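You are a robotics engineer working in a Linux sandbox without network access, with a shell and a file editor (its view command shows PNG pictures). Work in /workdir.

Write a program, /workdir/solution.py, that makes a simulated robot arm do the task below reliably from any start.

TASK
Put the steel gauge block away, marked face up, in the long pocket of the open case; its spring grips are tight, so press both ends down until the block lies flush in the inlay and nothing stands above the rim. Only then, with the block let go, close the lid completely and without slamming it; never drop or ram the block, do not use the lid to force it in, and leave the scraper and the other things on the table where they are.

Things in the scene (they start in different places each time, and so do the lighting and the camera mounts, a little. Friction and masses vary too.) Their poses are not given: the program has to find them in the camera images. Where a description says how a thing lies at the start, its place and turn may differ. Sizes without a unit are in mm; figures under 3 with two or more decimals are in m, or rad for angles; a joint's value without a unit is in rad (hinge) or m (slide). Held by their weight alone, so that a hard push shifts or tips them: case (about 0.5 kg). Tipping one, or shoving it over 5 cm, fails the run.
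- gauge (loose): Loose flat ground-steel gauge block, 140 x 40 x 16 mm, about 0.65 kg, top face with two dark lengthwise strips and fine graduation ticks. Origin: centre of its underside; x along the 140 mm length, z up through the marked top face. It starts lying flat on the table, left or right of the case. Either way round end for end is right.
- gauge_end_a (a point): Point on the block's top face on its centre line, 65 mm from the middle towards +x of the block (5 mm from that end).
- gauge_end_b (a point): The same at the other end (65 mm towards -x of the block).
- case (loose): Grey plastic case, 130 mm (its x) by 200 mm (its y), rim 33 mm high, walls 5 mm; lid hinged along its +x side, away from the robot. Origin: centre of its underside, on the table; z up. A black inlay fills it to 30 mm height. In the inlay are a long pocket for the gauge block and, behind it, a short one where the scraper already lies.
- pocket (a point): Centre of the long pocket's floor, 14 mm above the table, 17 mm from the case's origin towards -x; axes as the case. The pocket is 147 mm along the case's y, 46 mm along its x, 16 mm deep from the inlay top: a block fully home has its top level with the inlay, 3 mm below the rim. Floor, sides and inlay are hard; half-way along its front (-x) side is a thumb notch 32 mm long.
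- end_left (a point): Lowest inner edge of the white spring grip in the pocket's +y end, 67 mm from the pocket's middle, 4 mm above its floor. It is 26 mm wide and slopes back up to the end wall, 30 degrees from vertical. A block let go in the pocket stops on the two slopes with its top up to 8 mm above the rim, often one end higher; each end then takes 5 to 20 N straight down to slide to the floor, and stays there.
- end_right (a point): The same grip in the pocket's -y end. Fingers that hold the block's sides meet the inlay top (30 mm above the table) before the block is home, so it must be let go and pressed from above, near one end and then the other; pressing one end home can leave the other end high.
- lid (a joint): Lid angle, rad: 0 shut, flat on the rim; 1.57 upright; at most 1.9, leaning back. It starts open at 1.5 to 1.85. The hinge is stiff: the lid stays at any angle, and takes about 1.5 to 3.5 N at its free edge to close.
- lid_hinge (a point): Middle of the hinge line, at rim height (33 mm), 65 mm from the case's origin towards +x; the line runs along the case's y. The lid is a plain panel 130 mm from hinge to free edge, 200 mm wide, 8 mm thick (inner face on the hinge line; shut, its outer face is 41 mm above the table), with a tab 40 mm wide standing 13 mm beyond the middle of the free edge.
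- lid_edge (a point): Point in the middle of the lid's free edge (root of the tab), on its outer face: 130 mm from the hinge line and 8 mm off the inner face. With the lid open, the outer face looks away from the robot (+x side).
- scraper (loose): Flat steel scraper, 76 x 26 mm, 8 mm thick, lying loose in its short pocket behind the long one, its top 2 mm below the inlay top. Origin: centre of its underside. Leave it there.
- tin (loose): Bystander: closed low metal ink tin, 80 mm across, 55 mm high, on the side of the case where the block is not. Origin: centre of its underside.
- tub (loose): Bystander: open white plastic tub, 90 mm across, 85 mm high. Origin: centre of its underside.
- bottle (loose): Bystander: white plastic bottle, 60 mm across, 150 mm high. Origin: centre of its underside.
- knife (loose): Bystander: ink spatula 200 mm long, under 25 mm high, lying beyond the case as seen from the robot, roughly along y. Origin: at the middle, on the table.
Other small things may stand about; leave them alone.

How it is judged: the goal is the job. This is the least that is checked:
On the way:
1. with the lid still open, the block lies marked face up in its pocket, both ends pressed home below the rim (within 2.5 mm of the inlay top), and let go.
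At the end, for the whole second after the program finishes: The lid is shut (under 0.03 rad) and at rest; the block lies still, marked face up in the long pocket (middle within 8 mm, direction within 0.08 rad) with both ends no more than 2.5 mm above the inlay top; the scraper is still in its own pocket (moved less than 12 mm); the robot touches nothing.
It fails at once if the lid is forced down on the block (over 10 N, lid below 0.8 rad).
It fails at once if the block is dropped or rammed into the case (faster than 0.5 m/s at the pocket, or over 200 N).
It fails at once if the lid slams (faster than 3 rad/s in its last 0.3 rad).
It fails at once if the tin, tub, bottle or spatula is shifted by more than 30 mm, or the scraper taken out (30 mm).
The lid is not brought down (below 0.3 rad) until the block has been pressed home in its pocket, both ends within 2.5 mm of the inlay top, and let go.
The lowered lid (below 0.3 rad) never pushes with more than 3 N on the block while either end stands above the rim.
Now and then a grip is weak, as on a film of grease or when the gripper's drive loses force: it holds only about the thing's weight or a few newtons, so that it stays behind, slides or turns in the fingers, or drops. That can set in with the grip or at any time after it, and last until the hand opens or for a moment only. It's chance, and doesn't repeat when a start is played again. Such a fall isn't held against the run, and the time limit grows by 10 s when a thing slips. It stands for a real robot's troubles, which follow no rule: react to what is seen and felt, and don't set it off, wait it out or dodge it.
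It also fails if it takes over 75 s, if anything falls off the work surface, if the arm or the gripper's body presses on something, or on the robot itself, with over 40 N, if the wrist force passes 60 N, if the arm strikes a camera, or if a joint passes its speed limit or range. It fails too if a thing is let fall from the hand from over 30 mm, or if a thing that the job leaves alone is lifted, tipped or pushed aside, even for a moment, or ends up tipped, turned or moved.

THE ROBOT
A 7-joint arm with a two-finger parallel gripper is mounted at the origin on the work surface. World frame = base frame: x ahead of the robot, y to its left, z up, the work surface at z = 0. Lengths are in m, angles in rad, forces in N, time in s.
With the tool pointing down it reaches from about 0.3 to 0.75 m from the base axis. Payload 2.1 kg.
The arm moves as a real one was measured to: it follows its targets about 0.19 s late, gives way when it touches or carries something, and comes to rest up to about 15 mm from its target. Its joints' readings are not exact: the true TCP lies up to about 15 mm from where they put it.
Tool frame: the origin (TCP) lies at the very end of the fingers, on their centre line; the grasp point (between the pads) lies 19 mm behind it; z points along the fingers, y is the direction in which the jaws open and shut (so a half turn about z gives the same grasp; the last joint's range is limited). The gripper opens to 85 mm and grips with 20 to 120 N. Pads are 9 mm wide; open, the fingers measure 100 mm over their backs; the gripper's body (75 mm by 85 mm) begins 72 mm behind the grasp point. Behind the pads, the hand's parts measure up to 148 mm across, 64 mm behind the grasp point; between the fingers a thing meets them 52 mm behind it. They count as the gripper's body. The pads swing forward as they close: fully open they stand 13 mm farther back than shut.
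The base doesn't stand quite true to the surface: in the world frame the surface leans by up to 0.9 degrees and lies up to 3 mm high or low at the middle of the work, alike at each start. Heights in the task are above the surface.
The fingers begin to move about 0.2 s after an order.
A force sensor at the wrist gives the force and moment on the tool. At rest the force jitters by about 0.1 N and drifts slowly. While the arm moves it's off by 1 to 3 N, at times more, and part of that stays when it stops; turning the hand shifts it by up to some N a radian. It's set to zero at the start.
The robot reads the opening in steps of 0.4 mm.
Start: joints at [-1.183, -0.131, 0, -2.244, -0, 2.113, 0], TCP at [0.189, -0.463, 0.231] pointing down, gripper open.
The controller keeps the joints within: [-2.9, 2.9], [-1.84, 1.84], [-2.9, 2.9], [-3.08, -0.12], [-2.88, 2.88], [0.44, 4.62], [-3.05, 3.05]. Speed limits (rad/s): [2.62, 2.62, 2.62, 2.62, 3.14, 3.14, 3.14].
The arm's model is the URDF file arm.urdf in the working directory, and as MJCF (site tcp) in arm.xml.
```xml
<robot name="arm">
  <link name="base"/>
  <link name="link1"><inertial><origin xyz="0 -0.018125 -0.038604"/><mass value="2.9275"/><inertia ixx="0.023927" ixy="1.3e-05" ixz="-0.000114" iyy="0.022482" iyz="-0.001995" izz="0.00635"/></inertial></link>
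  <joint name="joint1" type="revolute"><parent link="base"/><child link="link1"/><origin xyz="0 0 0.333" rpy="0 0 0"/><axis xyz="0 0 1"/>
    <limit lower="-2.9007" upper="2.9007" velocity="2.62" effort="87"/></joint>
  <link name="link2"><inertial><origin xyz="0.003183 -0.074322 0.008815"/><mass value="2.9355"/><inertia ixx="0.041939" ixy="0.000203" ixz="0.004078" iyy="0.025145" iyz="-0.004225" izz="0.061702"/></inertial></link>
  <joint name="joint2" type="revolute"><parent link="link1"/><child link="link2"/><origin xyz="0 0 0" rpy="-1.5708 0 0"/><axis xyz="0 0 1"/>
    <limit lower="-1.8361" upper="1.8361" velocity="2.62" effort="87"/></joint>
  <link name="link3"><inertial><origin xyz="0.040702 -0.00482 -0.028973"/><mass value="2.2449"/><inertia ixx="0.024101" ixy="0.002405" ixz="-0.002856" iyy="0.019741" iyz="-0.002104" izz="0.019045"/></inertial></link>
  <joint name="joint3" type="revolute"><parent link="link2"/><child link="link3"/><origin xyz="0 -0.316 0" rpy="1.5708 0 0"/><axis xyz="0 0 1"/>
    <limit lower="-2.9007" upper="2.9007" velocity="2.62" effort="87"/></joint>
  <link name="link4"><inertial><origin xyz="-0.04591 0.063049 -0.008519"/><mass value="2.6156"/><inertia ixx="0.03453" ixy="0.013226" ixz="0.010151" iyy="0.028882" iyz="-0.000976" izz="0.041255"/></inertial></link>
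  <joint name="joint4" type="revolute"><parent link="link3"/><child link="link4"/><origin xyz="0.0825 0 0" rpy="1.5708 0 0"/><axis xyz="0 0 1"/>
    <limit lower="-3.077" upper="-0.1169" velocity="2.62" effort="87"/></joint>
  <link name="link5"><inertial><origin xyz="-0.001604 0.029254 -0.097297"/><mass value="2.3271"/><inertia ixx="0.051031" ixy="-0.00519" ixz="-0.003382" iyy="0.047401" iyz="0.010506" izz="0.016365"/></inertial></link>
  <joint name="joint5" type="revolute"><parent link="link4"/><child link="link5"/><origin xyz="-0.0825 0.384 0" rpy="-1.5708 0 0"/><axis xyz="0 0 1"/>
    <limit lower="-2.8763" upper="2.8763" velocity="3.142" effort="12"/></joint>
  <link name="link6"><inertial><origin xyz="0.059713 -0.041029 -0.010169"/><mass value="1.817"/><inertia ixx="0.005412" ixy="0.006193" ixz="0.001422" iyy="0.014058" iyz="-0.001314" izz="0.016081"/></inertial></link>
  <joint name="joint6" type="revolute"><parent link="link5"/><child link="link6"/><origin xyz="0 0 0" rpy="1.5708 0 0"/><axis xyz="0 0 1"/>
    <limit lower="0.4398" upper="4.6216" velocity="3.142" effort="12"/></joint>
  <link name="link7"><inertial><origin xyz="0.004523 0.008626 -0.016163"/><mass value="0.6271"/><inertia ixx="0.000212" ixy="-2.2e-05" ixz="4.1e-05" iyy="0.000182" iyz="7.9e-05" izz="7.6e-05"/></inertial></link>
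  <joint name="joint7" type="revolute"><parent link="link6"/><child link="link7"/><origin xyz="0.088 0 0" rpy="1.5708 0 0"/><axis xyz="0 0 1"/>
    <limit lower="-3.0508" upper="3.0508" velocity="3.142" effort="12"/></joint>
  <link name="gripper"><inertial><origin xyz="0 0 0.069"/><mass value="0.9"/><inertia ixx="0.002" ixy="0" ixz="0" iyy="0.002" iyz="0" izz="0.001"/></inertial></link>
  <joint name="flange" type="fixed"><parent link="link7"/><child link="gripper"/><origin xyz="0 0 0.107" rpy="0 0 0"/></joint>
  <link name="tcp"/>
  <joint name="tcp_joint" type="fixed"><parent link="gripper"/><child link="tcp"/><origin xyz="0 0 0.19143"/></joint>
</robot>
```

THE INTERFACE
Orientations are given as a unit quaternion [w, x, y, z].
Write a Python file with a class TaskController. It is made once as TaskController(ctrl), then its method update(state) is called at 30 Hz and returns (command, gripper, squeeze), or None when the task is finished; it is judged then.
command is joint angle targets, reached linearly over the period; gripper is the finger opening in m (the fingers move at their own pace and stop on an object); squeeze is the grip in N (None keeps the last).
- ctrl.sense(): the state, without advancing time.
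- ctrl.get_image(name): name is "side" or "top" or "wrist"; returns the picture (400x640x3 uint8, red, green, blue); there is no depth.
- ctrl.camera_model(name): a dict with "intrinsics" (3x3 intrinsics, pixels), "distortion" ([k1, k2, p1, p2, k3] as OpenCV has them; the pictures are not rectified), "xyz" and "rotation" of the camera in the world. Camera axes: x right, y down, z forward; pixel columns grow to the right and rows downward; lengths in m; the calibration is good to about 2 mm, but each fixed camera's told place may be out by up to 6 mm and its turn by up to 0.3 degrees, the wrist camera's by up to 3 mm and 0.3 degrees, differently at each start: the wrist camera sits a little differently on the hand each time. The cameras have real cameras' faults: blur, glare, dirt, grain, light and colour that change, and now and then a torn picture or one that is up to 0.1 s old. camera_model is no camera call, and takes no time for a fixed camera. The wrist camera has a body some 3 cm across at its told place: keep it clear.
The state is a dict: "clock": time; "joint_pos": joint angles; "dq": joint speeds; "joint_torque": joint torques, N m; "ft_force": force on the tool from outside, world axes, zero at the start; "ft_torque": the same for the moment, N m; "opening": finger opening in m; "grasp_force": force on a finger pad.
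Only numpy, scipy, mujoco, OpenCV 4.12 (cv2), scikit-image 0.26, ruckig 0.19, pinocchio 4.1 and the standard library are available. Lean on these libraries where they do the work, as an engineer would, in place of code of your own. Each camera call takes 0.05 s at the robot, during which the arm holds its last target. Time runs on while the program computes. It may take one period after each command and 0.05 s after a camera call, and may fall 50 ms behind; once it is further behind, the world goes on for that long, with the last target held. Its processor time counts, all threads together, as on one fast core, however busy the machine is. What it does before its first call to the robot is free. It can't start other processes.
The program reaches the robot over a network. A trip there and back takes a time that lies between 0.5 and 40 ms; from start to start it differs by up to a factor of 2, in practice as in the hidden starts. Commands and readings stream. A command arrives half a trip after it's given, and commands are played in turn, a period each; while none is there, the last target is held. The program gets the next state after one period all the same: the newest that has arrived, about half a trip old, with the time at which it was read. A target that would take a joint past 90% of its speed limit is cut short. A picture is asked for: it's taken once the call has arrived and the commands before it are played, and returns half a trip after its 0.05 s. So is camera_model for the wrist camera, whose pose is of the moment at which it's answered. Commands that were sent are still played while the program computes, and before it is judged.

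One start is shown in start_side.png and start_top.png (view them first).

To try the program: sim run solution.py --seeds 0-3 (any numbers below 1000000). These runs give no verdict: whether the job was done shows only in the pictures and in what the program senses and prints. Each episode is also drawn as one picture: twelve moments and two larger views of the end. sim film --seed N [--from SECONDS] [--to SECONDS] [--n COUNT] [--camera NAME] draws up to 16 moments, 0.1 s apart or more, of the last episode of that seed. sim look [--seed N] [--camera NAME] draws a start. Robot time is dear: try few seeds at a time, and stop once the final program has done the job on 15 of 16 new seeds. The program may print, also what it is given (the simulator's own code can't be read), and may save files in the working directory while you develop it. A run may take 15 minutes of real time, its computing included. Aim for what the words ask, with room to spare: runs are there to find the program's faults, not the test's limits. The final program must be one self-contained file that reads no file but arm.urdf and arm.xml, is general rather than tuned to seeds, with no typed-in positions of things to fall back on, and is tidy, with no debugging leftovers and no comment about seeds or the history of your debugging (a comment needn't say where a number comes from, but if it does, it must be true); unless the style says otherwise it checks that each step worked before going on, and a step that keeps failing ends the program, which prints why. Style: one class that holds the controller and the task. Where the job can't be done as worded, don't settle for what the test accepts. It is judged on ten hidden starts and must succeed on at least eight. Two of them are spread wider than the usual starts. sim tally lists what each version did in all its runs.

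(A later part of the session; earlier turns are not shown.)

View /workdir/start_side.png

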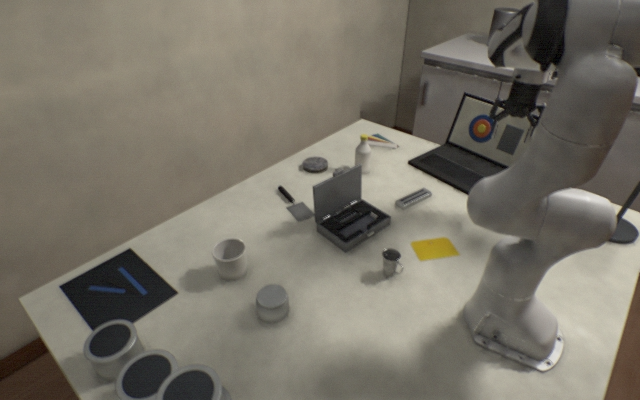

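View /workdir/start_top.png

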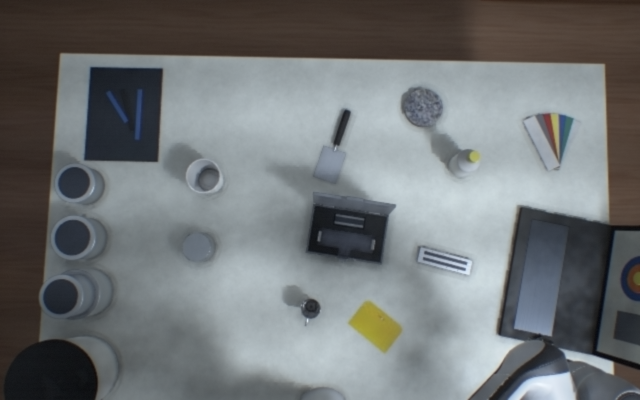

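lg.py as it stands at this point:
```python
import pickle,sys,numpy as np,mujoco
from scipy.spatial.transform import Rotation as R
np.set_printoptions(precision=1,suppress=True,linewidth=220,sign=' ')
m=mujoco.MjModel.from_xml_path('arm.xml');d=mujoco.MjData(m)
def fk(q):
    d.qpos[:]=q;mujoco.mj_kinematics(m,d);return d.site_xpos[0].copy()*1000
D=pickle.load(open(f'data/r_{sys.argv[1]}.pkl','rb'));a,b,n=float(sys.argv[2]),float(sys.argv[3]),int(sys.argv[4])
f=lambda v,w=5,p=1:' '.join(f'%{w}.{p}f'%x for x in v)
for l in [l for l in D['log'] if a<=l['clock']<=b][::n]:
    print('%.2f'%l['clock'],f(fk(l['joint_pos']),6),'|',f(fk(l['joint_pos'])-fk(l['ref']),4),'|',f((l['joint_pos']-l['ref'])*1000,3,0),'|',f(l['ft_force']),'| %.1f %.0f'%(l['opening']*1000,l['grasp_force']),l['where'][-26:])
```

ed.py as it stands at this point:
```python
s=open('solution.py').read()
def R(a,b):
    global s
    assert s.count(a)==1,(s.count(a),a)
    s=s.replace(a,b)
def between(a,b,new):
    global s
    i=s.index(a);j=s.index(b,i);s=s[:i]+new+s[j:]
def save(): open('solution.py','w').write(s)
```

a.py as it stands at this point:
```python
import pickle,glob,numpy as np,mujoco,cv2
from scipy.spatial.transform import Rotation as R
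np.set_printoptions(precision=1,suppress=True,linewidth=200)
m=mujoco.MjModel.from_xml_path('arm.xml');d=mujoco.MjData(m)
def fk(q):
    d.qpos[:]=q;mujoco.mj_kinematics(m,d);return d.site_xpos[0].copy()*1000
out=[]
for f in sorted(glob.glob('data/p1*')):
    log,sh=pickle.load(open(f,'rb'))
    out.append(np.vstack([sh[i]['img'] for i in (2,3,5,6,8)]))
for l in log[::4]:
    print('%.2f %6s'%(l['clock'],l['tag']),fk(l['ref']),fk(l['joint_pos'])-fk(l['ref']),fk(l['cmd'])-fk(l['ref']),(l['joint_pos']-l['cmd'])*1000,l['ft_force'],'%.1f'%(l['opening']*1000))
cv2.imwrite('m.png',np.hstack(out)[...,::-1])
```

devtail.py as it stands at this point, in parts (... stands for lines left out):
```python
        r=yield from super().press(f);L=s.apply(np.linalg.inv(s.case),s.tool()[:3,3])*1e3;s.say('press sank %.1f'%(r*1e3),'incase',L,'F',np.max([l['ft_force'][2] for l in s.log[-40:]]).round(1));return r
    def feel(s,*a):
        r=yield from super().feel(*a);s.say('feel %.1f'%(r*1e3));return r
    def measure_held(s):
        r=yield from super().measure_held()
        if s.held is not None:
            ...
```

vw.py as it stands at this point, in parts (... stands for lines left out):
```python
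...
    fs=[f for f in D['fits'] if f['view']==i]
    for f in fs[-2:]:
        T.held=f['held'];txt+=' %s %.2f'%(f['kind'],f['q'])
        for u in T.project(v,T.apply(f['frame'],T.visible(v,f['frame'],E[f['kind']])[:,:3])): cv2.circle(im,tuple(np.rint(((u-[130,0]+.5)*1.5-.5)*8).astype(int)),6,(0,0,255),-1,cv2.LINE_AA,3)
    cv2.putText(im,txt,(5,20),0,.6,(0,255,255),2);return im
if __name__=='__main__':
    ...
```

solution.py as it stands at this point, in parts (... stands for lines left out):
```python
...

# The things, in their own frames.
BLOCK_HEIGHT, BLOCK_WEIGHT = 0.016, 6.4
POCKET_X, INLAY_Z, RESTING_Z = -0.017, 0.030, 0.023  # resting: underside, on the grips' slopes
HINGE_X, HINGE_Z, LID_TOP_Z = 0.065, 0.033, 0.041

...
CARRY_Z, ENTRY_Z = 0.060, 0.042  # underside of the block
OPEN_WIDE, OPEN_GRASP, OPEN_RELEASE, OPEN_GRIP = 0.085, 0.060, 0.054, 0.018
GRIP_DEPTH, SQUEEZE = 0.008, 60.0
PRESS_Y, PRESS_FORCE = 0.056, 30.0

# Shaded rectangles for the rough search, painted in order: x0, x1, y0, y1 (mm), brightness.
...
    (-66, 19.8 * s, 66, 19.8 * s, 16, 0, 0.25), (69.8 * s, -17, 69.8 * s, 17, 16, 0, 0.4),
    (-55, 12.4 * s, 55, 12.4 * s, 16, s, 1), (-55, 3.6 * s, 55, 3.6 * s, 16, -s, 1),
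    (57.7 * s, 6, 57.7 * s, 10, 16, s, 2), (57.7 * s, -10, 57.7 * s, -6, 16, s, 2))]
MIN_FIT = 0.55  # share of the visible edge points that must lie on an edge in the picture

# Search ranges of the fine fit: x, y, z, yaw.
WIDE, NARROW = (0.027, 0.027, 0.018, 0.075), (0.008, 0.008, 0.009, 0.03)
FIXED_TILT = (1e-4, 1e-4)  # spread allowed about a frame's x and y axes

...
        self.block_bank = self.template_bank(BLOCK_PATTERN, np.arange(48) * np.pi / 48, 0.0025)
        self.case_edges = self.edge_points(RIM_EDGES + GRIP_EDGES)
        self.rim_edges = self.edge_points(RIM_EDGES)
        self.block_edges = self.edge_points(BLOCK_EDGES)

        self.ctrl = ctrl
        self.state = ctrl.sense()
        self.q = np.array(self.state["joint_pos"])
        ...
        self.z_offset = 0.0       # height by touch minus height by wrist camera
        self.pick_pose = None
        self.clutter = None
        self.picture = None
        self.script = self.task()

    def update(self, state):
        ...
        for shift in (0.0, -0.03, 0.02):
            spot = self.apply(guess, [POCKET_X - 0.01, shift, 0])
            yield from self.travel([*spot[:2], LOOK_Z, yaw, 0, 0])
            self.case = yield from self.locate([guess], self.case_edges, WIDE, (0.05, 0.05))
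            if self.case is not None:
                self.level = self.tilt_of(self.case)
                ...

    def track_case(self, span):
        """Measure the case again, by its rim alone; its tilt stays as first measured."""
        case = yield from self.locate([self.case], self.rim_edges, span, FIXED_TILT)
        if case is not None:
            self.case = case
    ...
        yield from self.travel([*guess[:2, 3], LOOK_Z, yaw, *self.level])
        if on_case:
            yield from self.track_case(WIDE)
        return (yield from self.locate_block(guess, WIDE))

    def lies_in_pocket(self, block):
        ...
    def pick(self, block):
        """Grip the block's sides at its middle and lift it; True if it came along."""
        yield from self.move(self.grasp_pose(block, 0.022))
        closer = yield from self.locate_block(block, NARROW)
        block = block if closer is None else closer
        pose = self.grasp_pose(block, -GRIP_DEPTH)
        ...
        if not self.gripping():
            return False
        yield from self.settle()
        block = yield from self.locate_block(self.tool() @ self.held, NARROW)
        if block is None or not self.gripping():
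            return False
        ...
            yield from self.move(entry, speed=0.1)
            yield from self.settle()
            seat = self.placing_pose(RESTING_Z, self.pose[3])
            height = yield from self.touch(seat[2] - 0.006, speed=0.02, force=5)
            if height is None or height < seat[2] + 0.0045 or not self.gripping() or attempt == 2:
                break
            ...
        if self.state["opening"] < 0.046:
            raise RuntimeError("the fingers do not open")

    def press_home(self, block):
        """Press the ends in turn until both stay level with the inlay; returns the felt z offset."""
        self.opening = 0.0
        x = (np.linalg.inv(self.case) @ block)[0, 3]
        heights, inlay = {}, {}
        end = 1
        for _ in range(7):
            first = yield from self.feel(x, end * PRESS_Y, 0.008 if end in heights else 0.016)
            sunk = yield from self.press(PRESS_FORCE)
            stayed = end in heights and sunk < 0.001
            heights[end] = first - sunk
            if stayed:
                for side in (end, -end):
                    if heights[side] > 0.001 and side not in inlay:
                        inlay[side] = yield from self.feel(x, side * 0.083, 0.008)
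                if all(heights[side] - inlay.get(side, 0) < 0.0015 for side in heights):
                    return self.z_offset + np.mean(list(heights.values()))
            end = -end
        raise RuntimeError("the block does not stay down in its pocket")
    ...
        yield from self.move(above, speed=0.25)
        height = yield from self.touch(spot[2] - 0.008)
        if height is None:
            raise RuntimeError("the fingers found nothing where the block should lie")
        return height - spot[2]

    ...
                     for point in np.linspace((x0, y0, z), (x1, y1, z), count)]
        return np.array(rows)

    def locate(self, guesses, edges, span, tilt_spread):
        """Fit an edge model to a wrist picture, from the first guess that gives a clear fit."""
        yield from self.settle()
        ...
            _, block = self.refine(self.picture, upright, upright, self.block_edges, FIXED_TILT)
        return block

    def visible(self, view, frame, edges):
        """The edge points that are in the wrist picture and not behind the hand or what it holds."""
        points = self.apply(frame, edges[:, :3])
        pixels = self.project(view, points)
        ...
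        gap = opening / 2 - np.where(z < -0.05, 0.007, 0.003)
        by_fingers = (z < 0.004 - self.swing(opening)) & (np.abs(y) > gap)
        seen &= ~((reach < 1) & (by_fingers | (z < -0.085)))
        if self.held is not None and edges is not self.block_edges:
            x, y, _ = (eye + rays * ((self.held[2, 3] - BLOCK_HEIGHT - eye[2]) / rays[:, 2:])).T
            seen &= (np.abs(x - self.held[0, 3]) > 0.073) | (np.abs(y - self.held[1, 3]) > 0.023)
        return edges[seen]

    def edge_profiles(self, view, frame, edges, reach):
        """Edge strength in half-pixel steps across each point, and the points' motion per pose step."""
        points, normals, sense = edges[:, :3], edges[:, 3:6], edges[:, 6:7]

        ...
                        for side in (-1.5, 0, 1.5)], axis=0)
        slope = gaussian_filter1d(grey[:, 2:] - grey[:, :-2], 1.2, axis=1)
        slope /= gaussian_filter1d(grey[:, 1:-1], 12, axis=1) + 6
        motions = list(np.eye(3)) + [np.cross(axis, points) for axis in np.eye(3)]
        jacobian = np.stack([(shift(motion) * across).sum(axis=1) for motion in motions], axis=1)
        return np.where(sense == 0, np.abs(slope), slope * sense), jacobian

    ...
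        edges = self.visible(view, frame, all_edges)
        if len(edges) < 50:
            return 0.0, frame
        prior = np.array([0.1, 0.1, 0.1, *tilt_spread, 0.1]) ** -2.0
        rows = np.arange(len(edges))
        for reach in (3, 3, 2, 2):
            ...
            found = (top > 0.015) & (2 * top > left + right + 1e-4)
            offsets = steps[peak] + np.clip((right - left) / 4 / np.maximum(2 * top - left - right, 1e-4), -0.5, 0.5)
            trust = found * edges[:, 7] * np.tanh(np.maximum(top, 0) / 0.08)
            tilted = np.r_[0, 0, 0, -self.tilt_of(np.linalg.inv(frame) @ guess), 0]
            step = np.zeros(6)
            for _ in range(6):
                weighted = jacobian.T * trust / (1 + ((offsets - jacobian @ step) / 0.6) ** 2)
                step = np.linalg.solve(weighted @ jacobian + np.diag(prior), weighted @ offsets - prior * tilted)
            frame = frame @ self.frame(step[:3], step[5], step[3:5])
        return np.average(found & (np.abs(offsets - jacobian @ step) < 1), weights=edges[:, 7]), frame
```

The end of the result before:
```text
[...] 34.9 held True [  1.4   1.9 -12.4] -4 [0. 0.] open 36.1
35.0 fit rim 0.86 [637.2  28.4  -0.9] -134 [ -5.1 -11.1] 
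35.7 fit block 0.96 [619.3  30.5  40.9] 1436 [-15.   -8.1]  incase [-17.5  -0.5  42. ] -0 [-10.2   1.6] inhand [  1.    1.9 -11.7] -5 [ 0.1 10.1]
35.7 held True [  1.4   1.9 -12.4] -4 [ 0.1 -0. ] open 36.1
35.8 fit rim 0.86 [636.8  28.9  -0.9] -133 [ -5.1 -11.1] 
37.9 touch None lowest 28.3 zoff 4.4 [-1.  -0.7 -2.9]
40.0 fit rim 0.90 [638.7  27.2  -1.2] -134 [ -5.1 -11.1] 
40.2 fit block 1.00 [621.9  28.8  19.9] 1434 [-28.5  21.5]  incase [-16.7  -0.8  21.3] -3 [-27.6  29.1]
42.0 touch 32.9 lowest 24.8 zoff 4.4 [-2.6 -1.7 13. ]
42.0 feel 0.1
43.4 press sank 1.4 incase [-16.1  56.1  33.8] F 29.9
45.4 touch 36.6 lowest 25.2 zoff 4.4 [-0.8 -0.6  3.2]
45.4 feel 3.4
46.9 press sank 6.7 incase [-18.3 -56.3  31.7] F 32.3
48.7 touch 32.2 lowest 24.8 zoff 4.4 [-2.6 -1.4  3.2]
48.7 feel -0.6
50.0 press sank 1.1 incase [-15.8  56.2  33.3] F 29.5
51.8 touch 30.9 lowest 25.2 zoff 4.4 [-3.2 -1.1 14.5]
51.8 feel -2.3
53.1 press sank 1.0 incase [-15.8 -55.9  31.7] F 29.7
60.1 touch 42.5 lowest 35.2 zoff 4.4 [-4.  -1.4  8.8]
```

```bash
cd /workdir; python vw.py 4422_20:2,3,4,5 4188_-112:2,3,4 4277_139:2,3,4 4292_188:2,7; python lg.py 4277_139 21.5 23.3 3
```

View /workdir/m.png

```text
21.52  521.1 -347.5    4.6 |  0.0 -0.3 -0.2 |  -1   1   0   1   0   0  -1 |   0.5  -1.1   0.0 | 59.9 0 bring_block/pick/wait
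21.62  521.2 -347.6    4.7 |  0.1 -0.3 -0.1 |  -1   1   0   1   0   0  -1 |   0.4  -1.1  -0.2 | 59.9 0 bring_block/pick/wait
21.72  521.2 -347.5    4.7 |  0.1 -0.3 -0.1 |  -1   1   0   1   0   0  -1 |   0.4  -1.0  -0.2 | 52.9 0 bring_block/pick/wait
21.82  521.7 -347.5    5.2 |  0.6 -0.3  0.4 |  -0   0   0   1   0   0  -1 |  -3.2   1.0  11.9 | 38.3 28 bring_block/pick/wait
21.92  521.7 -347.5    5.7 |  0.6 -0.2  0.9 |   0  -1   0   0   0   0  -1 |   0.1  -0.7   1.6 | 36.1 64 bring_block/pick/wait
22.02  521.7 -347.5    5.7 |  0.6 -0.3  0.9 |  -0  -1   0   0   0   0  -1 |   0.3  -0.9   0.8 | 36.1 64 bring_block/pick/wait
22.12  521.7 -347.5    5.7 |  0.6 -0.3  0.9 |  -0  -1   0   0   0   0  -1 |   0.2  -0.9   0.9 | 36.1 64 bring_block/pick/wait
22.22  521.6 -347.5    5.5 |  0.5 -0.2  0.7 |  -0  -1   0   0   0   0  -1 |   0.8  -1.1   1.2 | 37.2 43 ing_block/pick/move/follow
22.32  521.7 -347.5    5.6 |  0.6 -0.2  0.7 |   0  -1   0   0   0   0  -1 |   0.9  -1.1   0.1 | 37.2 41 ing_block/pick/move/follow
22.42  521.9 -347.6    6.7 |  0.8 -0.3  0.7 |   0  -1   0   1   0   1  -1 |  -0.1  -1.0  -3.1 | 37.2 40 ing_block/pick/move/follow
22.52  522.2 -347.8   12.5 |  1.1 -0.5  2.4 |   0  -3   0   1   0  -2  -1 |  -0.8  -1.9  -2.7 | 37.2 23 ing_block/pick/move/follow
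22.62  523.2 -348.6   23.6 |  2.1 -1.4  5.8 |   0  -9  -0   2   0  -5  -1 |   0.2  -1.0  -0.2 | 18.6 0 ing_block/pick/move/follow
22.72  524.3 -349.4   37.3 |  3.2 -2.1  9.0 |   0 -13  -0   3   0  -6  -1 |   0.1  -0.8   0.6 | 17.9 0 ing_block/pick/move/follow
22.82  524.0 -349.1   49.9 |  2.9 -1.9  9.7 |   0 -15  -0   2   0  -7  -1 |   0.2  -1.1   0.4 | 17.9 0 ing_block/pick/move/follow
22.92  523.1 -348.6   59.8 |  2.0 -1.3  8.2 |   0 -14  -0   0   0  -5  -1 |  -0.2  -0.8   0.5 | 17.9 0 ing_block/pick/move/follow
23.02  522.5 -348.2   67.0 |  1.4 -0.9  5.9 |   0 -11  -0  -1   0  -2  -1 |   0.4  -1.0  -0.0 | 17.9 0 ing_block/pick/move/follow
23.12  522.8 -348.4   70.7 |  1.7 -1.1  3.4 |   0  -4  -0   1   0   0  -1 |   0.3  -1.2   0.3 | 17.9 0 ing_block/pick/move/follow
23.22  523.2 -348.6   71.8 |  2.1 -1.3  1.8 |   0   0  -0   4   0   1  -1 |   0.3  -1.2   0.4 | 17.9 0 t_back/release/move/follow
```

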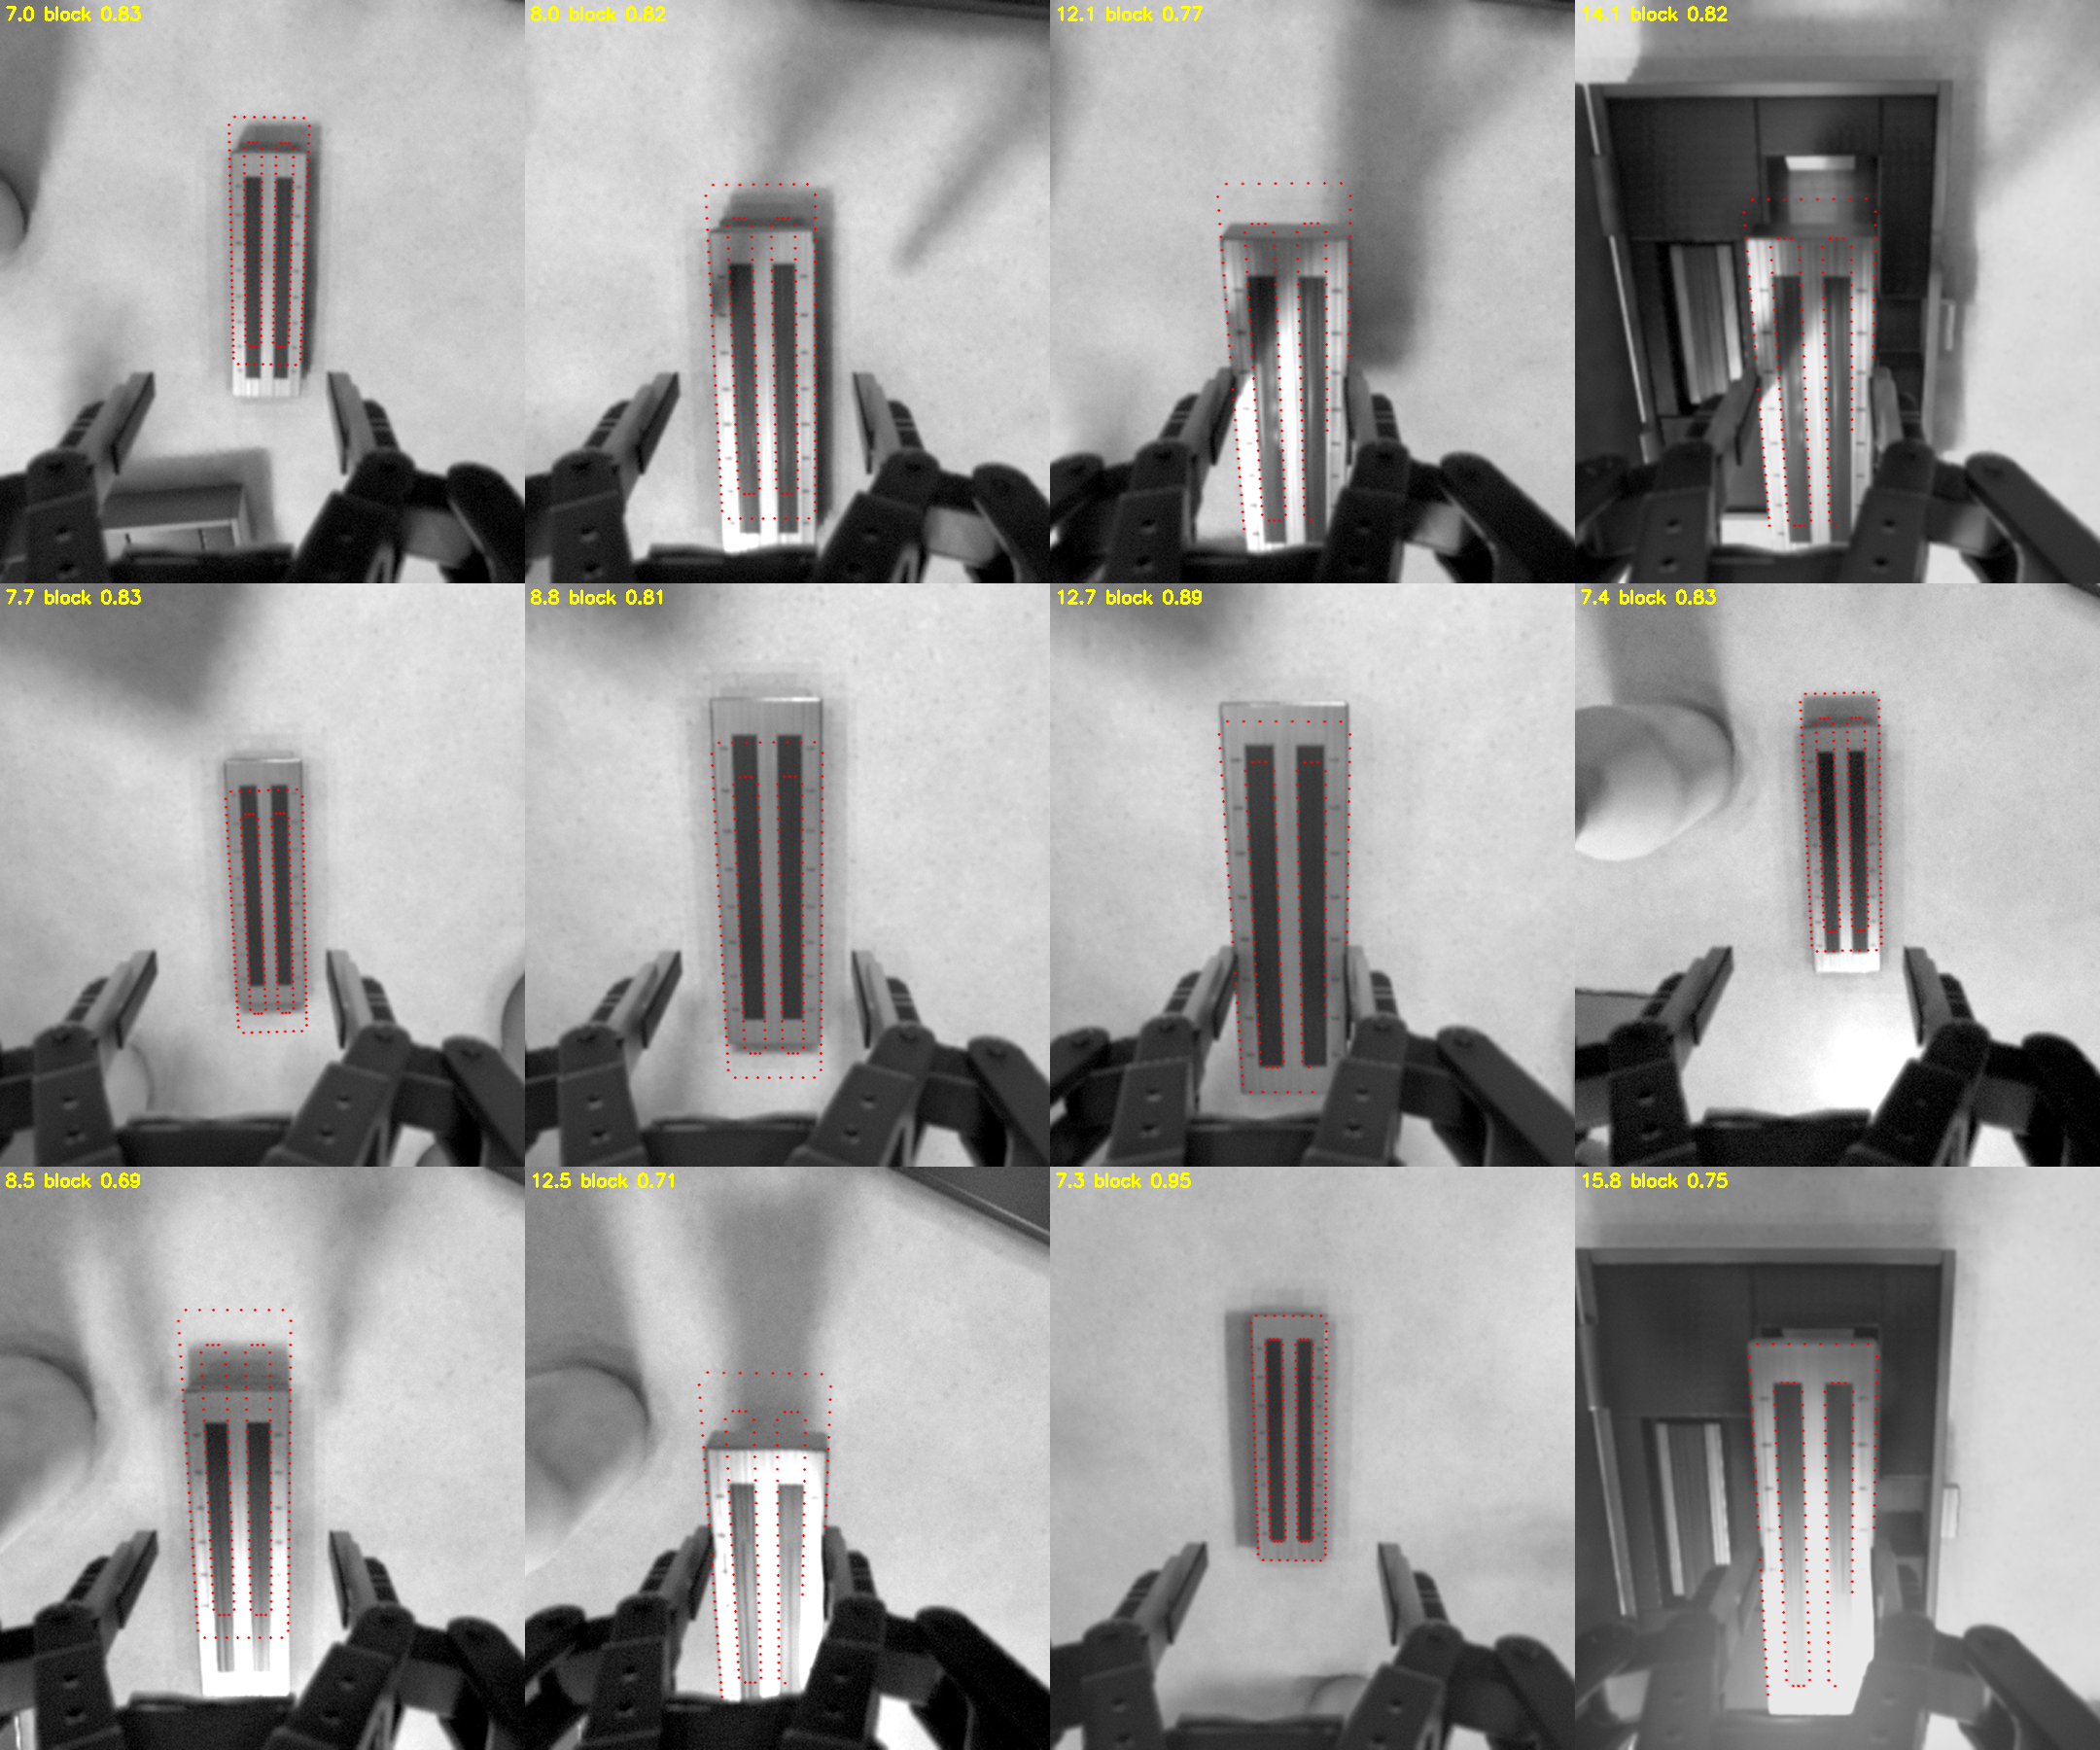

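```bash
cd /workdir; python - <<'E'
from ed import *
R('''MIN_FIT = 0.55''','''# Where the marked face is blank: an edge here means that the fit is off along the block's length.
BLOCK_BLANKS = [edge for s in (1, -1) for edge in (
    (57.7 * s, -1, 57.7 * s, 1, 16, s, -1.5), (57.7 * s, 15, 57.7 * s, 17.5, 16, s, -1),
    (57.7 * s, -17.5, 57.7 * s, -15, 16, s, -1),
    (61, 12.4 * s, 66, 12.4 * s, 16, s, -1), (-66, 12.4 * s, -61, 12.4 * s, 16, s, -1),
    (61, 3.6 * s, 66, 3.6 * s, 16, -s, -1), (-66, 3.6 * s, -61, 3.6 * s, 16, -s, -1))]
MIN_FIT = 0.55''')
R('''edge_points(BLOCK_EDGES)
''','''edge_points(BLOCK_EDGES)
        self.block_blanks = self.edge_points(BLOCK_BLANKS)
''')
R("        self.picture = None\n","")
R("self.locate([guess], self.case_edges, WIDE, (0.05, 0.05))","self.locate(self.fit_case, guess, self.case_edges, WIDE, (0.05, 0.05))")
R("self.locate([self.case], self.rim_edges, span, FIXED_TILT)","self.locate(self.fit_case, self.case, self.rim_edges, span, FIXED_TILT)")
R("self.locate_block(guess, WIDE)","self.locate(self.fit_block, guess, WIDE)")
R("self.locate_block(block, NARROW)","self.locate(self.fit_block, block, NARROW)")
R("self.locate_block(self.tool() @ self.held, NARROW)","self.locate(self.fit_block, self.tool() @ self.held, NARROW)")
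R('''WIDE, NARROW = (0.027, 0.027, 0.018, 0.075), (0.008, 0.008, 0.009, 0.03)''','''WIDE, NARROW, FINE = (0.03, 0.03, 0.018, 0.075), (0.009, 0.009, 0.009, 0.03), (0.003, 0.003, 0.006, 0.02)
GRID_SIZE = {WIDE: (21, 21, 7, 7), NARROW: (9, 9, 7, 5), FINE: (7, 7, 7, 7)}''')
between("    def locate(self","    def visible",'''    def locate(self, fit, *arguments):
        """The frame that fit(wrist picture, *arguments) finds, or None if no picture fits well."""
        yield from self.settle()
        for _ in range(3):
            quality, frame = fit(self.view("wrist"), *arguments)
            if quality > MIN_FIT:
                return frame
            yield
        return None

    def fit_case(self, view, guess, edges, span, tilt_spread):
        frame = self.vote(view, self.vote(view, guess, edges, span), edges, FINE)
        return self.refine(view, frame, edges, tilt_spread)

    def fit_block(self, view, guess, span):
        """The block is taken as square to the table, or to the hand, unless a tilt fits clearly better."""
        edges, held = self.block_edges, self.held is not None
        square = self.tilt_of(self.tool() @ FLIP) if held else self.level
        spread = (0.05 if not held and self.over_case(guess[:3, 3]) else 1e-4, 0.1)
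        pivot = self.frame([0, 0, BLOCK_HEIGHT - GRIP_DEPTH / 2])
        upright = self.frame(self.apply(guess, pivot[:3, 3]), self.yaw_of(guess), square)
        fits = []
        for pitch in (0, 0.12, -0.12, 0.25, -0.25):
            frame = upright @ self.frame([0, 0, 0], 0, (0, pitch)) @ np.linalg.inv(pivot)
            frame = self.slide(view, self.vote(view, frame, edges, span))
            frame = self.vote(view, frame, edges, FINE)
            if pitch == 0:
                fits.append(self.refine(view, frame, edges, FIXED_TILT))
            quality, frame = self.refine(view, frame, edges, spread)
            if np.linalg.norm(self.tilt_of(frame) - square) > 0.04:
                fits.append((quality - 0.05, frame))
            if max(quality for quality, _ in fits) > 0.8:
                break
        return max(fits, key=lambda fit: fit[0])

    def slide(self, view, frame):
        """Shift a block frame along its length to where the strips begin and end."""
        edges = np.vstack([self.block_edges, self.block_blanks])
        shifts = np.arange(-0.033, 0.034, 0.0015)
        trials = np.repeat(edges[None], len(shifts), axis=0)
        trials[:, :, 0] += shifts[:, None]
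        trials = trials.reshape(-1, edges.shape[1])
        strength = self.edge_profiles(view, frame, trials, 2, jacobian=False).max(axis=1)
        votes = (np.tanh(np.maximum(strength, 0) / 0.08) - 0.4) * trials[:, 7] * self.visible(view, frame, trials)
        return frame @ self.frame([shifts[votes.reshape(len(shifts), -1).sum(axis=1).argmax()], 0, 0])

''')
R('''"""The edge points that are in''','''"""Which edge points are in''')
R('''        if self.held is not None and edges is not self.block_edges:
''','''        if self.held is not None and edges[:, 2].max() > BLOCK_HEIGHT:  # the case, below the block
''')
R("return edges[seen]","return seen")
R('''edges, reach):
        """Edge strength in half-pixel steps across each point, and the points' motion per pose step."""''','''edges, reach, jacobian=True):
        """Edge strength in half-pixel steps across each point, and how pose changes move the points."""''')
R('''        motions = list''','''        strength = np.where(sense == 0, np.abs(slope), slope * sense)
        if not jacobian:
            return strength
        motions = list''')
between("        jacobian = np.stack([(shift","        prior = np.array",'''        return strength, np.stack([(shift(motion) * across).sum(axis=1) for motion in motions], axis=1)

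    def vote(self, view, frame, edges, span):
        """The frame, from a grid within span of this one, that puts most edge points on edges."""
        edges = edges[self.visible(view, frame, edges)]
        if len(edges) < MIN_POINTS:
            return frame
        strength, jacobian = self.edge_profiles(view, frame, edges, 70)
        votes = gaussian_filter1d(np.tanh(np.maximum(strength, 0) / 0.08), 1 if span == FINE else 3, axis=1)
        votes = (votes * edges[:, 7:]).astype(np.float32)
        axes = [np.linspace(-half, half, size, dtype=np.float32) for half, size in zip(span, GRID_SIZE[span])]
        grid = np.stack(np.meshgrid(*axes), axis=-1).reshape(-1, 4)
        width = votes.shape[1]
        bins = (grid @ (2 * jacobian[:, [0, 1, 2, 5]].T.astype(np.float32)) + width / 2).astype(np.int32)
        bins = np.clip(bins, 0, width - 1) + np.arange(len(edges), dtype=np.int32) * width
        best = grid[votes.take(bins).sum(axis=1).argmax()].astype(float)
        return frame @ self.frame(best[:3], best[3])

    def refine(self, view, start, edges, tilt_spread):
        """Robust least squares on the edge positions; returns (quality, frame)."""
        frame, edges = start, edges[self.visible(view, start, edges)]
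        if len(edges) < MIN_POINTS:
            return 0.0, frame
''')
R("np.linalg.inv(frame) @ guess), 0]","np.linalg.inv(frame) @ start), 0]")
R('''        return np.average(found & (np.abs(offsets - jacobian @ step) < 1), weights=edges[:, 7]), frame''','''        hits = edges[:, 7] * (found & (np.abs(offsets - jacobian @ step) < 1))
        weakest = (hits @ edges[:, 3:5] / (edges[:, 7] @ edges[:, 3:5] + 1e-9)).min()
        return min(hits.sum() / edges[:, 7].sum(), 1.6 * weakest), frame''')
R("# Search ranges","XX# Search ranges");R("\nXX# Search ranges","MIN_POINTS = 50\n\n# Search ranges")
between("    def press_home","    def feel",'''    def press_home(self, block):
        """Press the ends in turn until both are felt level with the inlay; returns its z offset."""
        self.opening = 0.0
        x = (np.linalg.inv(self.case) @ block)[0, 3]
        inlay, other_home, end = {}, False, 1
        for _ in range(7):
            height = yield from self.feel(x, end * PRESS_Y, 0.008 if end in inlay else 0.016)
            if other_home and end in inlay and height - inlay[end] < FLUSH:
                return self.z_offset + np.mean(list(inlay.values()))
            height += PRESS_GIVE - (yield from self.press(PRESS_FORCE))
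            if end not in inlay:
                inlay[end] = yield from self.feel(x, end * INLAY_Y, height + 0.005)
            other_home = height - inlay[end] < FLUSH
            end = -end
        raise RuntimeError("the block does not stay down in its pocket")

''')
R("PRESS_Y, PRESS_FORCE = 0.056, 30.0","""PRESS_Y, INLAY_Y = 0.056, 0.083  # where the block is pressed and the inlay is felt
PRESS_FORCE, PRESS_GIVE = 30.0, 0.0006  # the force, and how much of the sinking is elastic
FLUSH = 0.0012""")
R("the fingers found nothing where the block should lie","the fingers found nothing where the block and inlay should be")
R("seat[2] - 0.006, speed=0.02, force=5)","seat[2] - 0.009, speed=0.02, force=4)")
R("POCKET_X, INLAY_Z, RESTING_Z = -0.017, 0.030, 0.023","POCKET_X, INLAY_Z, RESTING_Z = -0.017, 0.030, 0.022")
save()
s=open('devtail.py').read()
i=s.index("    def fit(s");j=s.index("        T=r[1]")
s=s[:i]+'''    def fit_case(s,view,guess,edges,span,sp):
        return s.rec('rim' if edges is s.rim_edges else 'case',guess,span,super().fit_case(view,guess,edges,span,sp))
    def fit_block(s,view,guess,span):
        return s.rec('block',guess,span,super().fit_block(view,guess,span))
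    def rec(s,kind,guess,span,r):
        s.fits.append(dict(view=len(s.views)-1,guess=guess,kind=kind,span=span,q=r[0],frame=r[1],held=s.held,case=s.case,level=s.level))
'''+s[j:]
s=s[:s.index("    def measure_held")]
open('devtail.py','w').write(s)
s=open('vw.py').read().replace("T.visible(v,f['frame'],E[f['kind']])[:,:3]","E[f['kind']][T.visible(v,f['frame'],E[f['kind']]),:3]");open('vw.py','w').write(s)
E
cat > reg.py <<'E'
import pickle,sys,glob,time,numpy as np,mujoco,solution as S
from vw import T,E
from multiprocessing import Pool
np.set_printoptions(precision=1,suppress=True,linewidth=200)
T.model=mujoco.MjModel.from_xml_path('arm.xml');T.data=mujoco.MjData(T.model);T.block_edges=E['block'];T.block_blanks=T.edge_points(S.BLOCK_BLANKS)
def one(fn):
    D=pickle.load(open(fn,'rb'));T.mount=D['mount'];rng=np.random.default_rng(0);out=[];seen=set()
    T.case=[f for f in D['fits'] if f['kind']=='case'][-1]['frame'];T.level=T.tilt_of(T.case)
    for f in D['fits']:
        if f['view'] in seen: continue
        seen.add(f['view']);v=dict(D['views'][f['view']]);v['image']=v['image'].astype(np.float32);T.state=v['state'];T.held=f['held'];span=S.WIDE if f['span'][0]>.02 else S.NARROW
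        fit=(lambda g:T.fit_block(v,g,span)) if f['kind']=='block' else (lambda g:T.fit_case(v,g,E[f['kind']],span,(.05,.05) if f['kind']=='case' else S.FIXED_TILT))
        t=time.time();q,F=fit(f['guess']);t=time.time()-t;dev=[];qs=[]
        for k in range(5):
            d=rng.uniform(-.75,.75,4)*span;g=T.frame(F[:3,3],T.yaw_of(F),T.tilt_of(f['guess']))@T.frame(d[:3],d[3]);q2,F2=fit(g);dev.append(np.linalg.norm((F2-F)[:3,3])*1e3);qs.append(q2*100)
        if '-a' in sys.argv or max(dev)>1.5 or q<.7: out.append('%s:%d %s %s q%.2f (was %.2f) moved %s tilt %s dev %s %s t%.2f'%(fn[7:-4],f['view'],f['kind'],'H' if T.held is not None else '-',q,f['q'],(F-f['frame'])[:3,3]*1e3,(T.tilt_of(F)-T.level)*1e3,np.array(dev),np.array(qs).round(),t))
    return out
for o in Pool(4).map(one,[f'data/r_{a}.pkl' for a in sys.argv[1:] if a!='-a'] or sorted(glob.glob('data/r_*.pkl'))): 
    if o: print('\n'.join(o))
E
rm data/r_4178_19.pkl; OMP_NUM_THREADS=1 python reg.py -a
```

```text
4188_-112:1 case - q0.97 (was 0.97) moved [-0.  0.  0.] tilt [-0.  0.] dev [0. 0. 0. 0. 0.] [97. 97. 97. 97. 97.] t0.15
4188_-112:2 block - q0.98 (was 0.83) moved [-13.5  -7.3  -3.4] tilt [-0.  0.] dev [0. 0. 0. 0. 0.] [98. 98. 98. 98. 98.] t0.07
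4188_-112:3 block - q0.97 (was 0.81) moved [-13.3  -7.2  -1.5] tilt [-0.  0.] dev [0. 0. 0. 0. 0.] [97. 97. 97. 97. 97.] t0.05
4188_-112:4 block H q0.95 (was 0.89) moved [-3.9 -1.7  3.2] tilt [-0.7 -1.7] dev [0. 0. 0. 0. 0.] [95. 95. 95. 95. 94.] t0.04
4188_-112:5 block H q0.92 (was 0.97) moved [ 0.  0. -0.] tilt [45.2 -8.5] dev [0. 0. 0. 0. 0.] [91. 91. 91. 92. 91.] t0.04
4188_-112:6 rim H q0.92 (was 0.93) moved [-0.  0.  0.] tilt [0. 0.] dev [0. 0. 0. 0. 0.] [94. 92. 92. 94. 92.] t0.02
4188_-112:7 block H q0.93 (was 0.99) moved [ 0. -0. -0.] tilt [ 44.7 -10.5] dev [0. 0. 0. 0. 0.] [94. 94. 94. 93. 94.] t0.04
4188_-112:8 rim H q0.86 (was 0.86) moved [-0.  0. -0.] tilt [-0.  0.] dev [0. 0. 0. 0. 0.] [86. 86. 86. 88. 86.] t0.02
4188_-112:9 rim - q0.97 (was 0.97) moved [-0. -0.  0.] tilt [-0.  0.] dev [0. 0. 0. 0. 0.] [97. 97. 97. 97. 97.] t0.05
4188_-112:10 block - q1.00 (was 1.00) moved [-0.2 -0.5  1.4] tilt [ 0. -0.] dev [0. 0. 0. 0. 0.] [100. 100. 100. 100. 100.] t0.06
4277_139:1 case - q0.91 (was 0.91) moved [-0. -0.  0.] tilt [-0.  0.] dev [0. 0. 0. 0. 0.] [91. 91. 91. 91. 91.] t0.15
4277_139:2 block - q0.95 (was 0.83) moved [-3.4 15.8 -4.3] tilt [-0.  0.] dev [0. 0. 0. 0. 0.] [95. 95. 95. 95. 95.] t0.07
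4277_139:3 block - q0.94 (was 0.69) moved [-6.5 29.8 -2. ] tilt [-0. -0.] dev [0. 0. 0. 0. 0.] [94. 94. 94. 94. 94.] t0.05
4277_139:4 block H q0.92 (was 0.71) moved [-6.3 29.2 -2.5] tilt [-0.  -0.3] dev [0.1 0.  0.  0.  0. ] [91. 93. 92. 90. 92.] t0.04
4277_139:6 block - q0.95 (was 0.96) moved [-0.   0.5 -1.1] tilt [-0.  0.] dev [0. 0. 0. 0. 0.] [95. 95. 95. 95. 95.] t0.07
4277_139:7 block - q0.95 (was 0.95) moved [ 0.   0.6 -1.3] tilt [-0. -0.] dev [0. 0. 0. 0. 0.] [95. 95. 95. 95. 94.] t0.05
4277_139:9 block - q0.96 (was 0.96) moved [-0.   0.4 -1.2] tilt [-0. -0.] dev [0. 0. 0. 0. 0.] [96. 96. 96. 96. 96.] t0.07
4277_139:10 block - q0.94 (was 0.94) moved [ 0.   0.5 -1.1] tilt [-0. -0.] dev [0. 0. 0. 0. 0.] [94. 94. 94. 94. 94.] t0.05
4277_139:11 block H q0.95 (was 0.96) moved [-0.   0.7 -1.4] tilt [0.9 0.7] dev [0. 0. 0. 0. 0.] [95. 95. 95. 95. 95.] t0.04
4277_139:12 block H q0.95 (was 0.96) moved [ 0.1  0.4 -0.8] tilt [ 0.8 -0.2] dev [0. 0. 0. 0. 0.] [96. 95. 95. 95. 95.] t0.04
4277_139:13 rim H q0.85 (was 0.86) moved [-0.  0.  0.] tilt [-0. -0.] dev [0. 0. 0. 0. 0.] [85. 86. 85. 85. 86.] t0.02
4277_139:14 block H q0.96 (was 0.96) moved [ 0.1  0.3 -0.7] tilt [0.1 1.5] dev [0. 0. 0. 0. 0.] [94. 96. 96. 95. 95.] t0.04
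4277_139:15 rim H q0.86 (was 0.86) moved [-0. -0. -0.] tilt [-0. -0.] dev [0. 0. 0. 0. 0.] [85. 86. 86. 86. 86.] t0.02
4277_139:16 rim - q0.90 (was 0.90) moved [-0. -0.  0.] tilt [-0. -0.] dev [0. 0. 0. 0. 0.] [90. 90. 90. 90. 90.] t0.05
4277_139:17 block - q0.99 (was 1.00) moved [ 0.7  0.7 -2.3] tilt [-0.  0.] dev [ 0.   0.   0.   0.  18.2] [99. 99. 99. 99. 67.] t0.06
4292_188:1 case - q0.82 (was 0.82) moved [-0. -0.  0.] tilt [-0.  0.] dev [0. 0. 0. 0. 0.] [82. 82. 82. 82. 82.] t0.16
4292_188:2 block - q0.93 (was 0.95) moved [-1.   0.4  2.9] tilt [-0. -0.] dev [0. 0. 0. 0. 0.] [93. 93. 93. 93. 93.] t0.07
4292_188:3 block - q0.95 (was 0.95) moved [-0.2  0.1  0.4] tilt [-0. -0.] dev [0. 0. 0. 0. 0.] [95. 95. 95. 95. 95.] t0.05
4292_188:4 block H q0.96 (was 0.96) moved [ 0. -0. -0.] tilt [-0.4  0.2] dev [0. 0. 0. 0. 0.] [96. 96. 96. 96. 96.] t0.05
4292_188:5 block H q0.80 (was 0.81) moved [-0. -0.  0.] tilt [-0.   0.3] dev [0. 0. 0. 0. 0.] [81. 80. 79. 80. 80.] t0.20
4292_188:6 rim H q0.86 (was 0.85) moved [-0.   0.   0.1] tilt [ 0. -0.] dev [0.  7.4 0.1 0.  0. ] [86. 90. 86. 86. 87.] t0.02
4292_188:7 block H q0.75 (was 0.75) moved [ 0.  0. -0.] tilt [0.2 1.9] dev [0.  3.4 0.  0.  0. ] [75. 74. 75. 75. 76.] t0.20
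4292_188:8 rim H q0.88 (was 0.88) moved [ 0. -0. -0.] tilt [ 0. -0.] dev [ 7.2 19.2  0.   0.   0. ] [91. 62. 88. 88. 88.] t0.02
4292_188:9 rim - q0.75 (was 0.76) moved [-0. -0. -0.] tilt [ 0. -0.] dev [0. 0. 0. 0. 0.] [75. 75. 77. 76. 77.] t0.05
4292_188:10 block - q0.98 (was 0.97) moved [-0.1  0.4 -0.8] tilt [-0. -0.] dev [0. 0. 0. 0. 0.] [97. 98. 97. 97. 97.] t0.06
4422_20:1 case - q0.93 (was 0.93) moved [ 0. -0.  0.] tilt [-0. -0.] dev [0. 0. 0. 0. 0.] [93. 93. 93. 93. 93.] t0.16
4422_20:2 block - q0.99 (was 0.83) moved [ 1.6 19.2 -0.5] tilt [-0. -0.] dev [ 0.   0.   0.  19.6  0. ] [99. 99. 99. 78. 99.] t0.08
4422_20:3 block - q0.99 (was 0.82) moved [ 1.4 18.1 -0.1] tilt [-0. -0.] dev [0.7 0.  0.7 0.  0.7] [99. 99. 99. 99. 99.] t0.04
4422_20:4 block H q0.93 (was 0.77) moved [ 1.3 18.5 -0.1] tilt [ 0.4 -0.7] dev [0.  0.3 0.2 0.3 0.2] [94. 93. 94. 93. 94.] t0.04
4422_20:5 block H q0.97 (was 0.82) moved [-0.8 14.3  1.3] tilt [56.4  3.4] dev [0.  0.2 0.  0.2 0. ] [98. 97. 98. 98. 97.] t0.04
4422_20:6 rim H q0.88 (was 0.88) moved [-0. -0.  0.] tilt [-0. -0.] dev [0.  0.  0.1 0.1 0. ] [88. 88. 87. 85. 88.] t0.02
4422_20:7 block H q0.97 (was 0.95) moved [-0.3  2.   1.6] tilt [75.9  5.2] dev [0.2 0.  0.1 0.  0.2] [97. 97. 97. 97. 98.] t0.04
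4422_20:8 rim H q0.84 (was 0.83) moved [-0.  0. -0.] tilt [-0. -0.] dev [0. 0. 0. 0. 0.] [84. 84. 83. 84. 84.] t0.02
4422_20:9 block H q0.98 (was 0.98) moved [-0.3  1.8  1.7] tilt [76.   2.7] dev [0.  0.  0.1 0.2 0.2] [98. 98. 98. 99. 98.] t0.04
4422_20:10 rim H q0.94 (was 0.94) moved [ 0. -0.  0.] tilt [-0. -0.] dev [0.  0.1 0.  0.  0. ] [93. 93. 92. 93. 93.] t0.02
4422_20:11 rim - q0.94 (was 0.95) moved [-0.  0.  0.] tilt [-0. -0.] dev [0. 0. 0. 0. 0.] [94. 95. 94. 94. 94.] t0.05
4422_20:12 block - q1.00 (was 1.00) moved [ 0.1  1.2 -3.3] tilt [-0. -0.] dev [0. 0. 0. 0. 0.] [100. 100. 100. 100. 100.] t0.06
```

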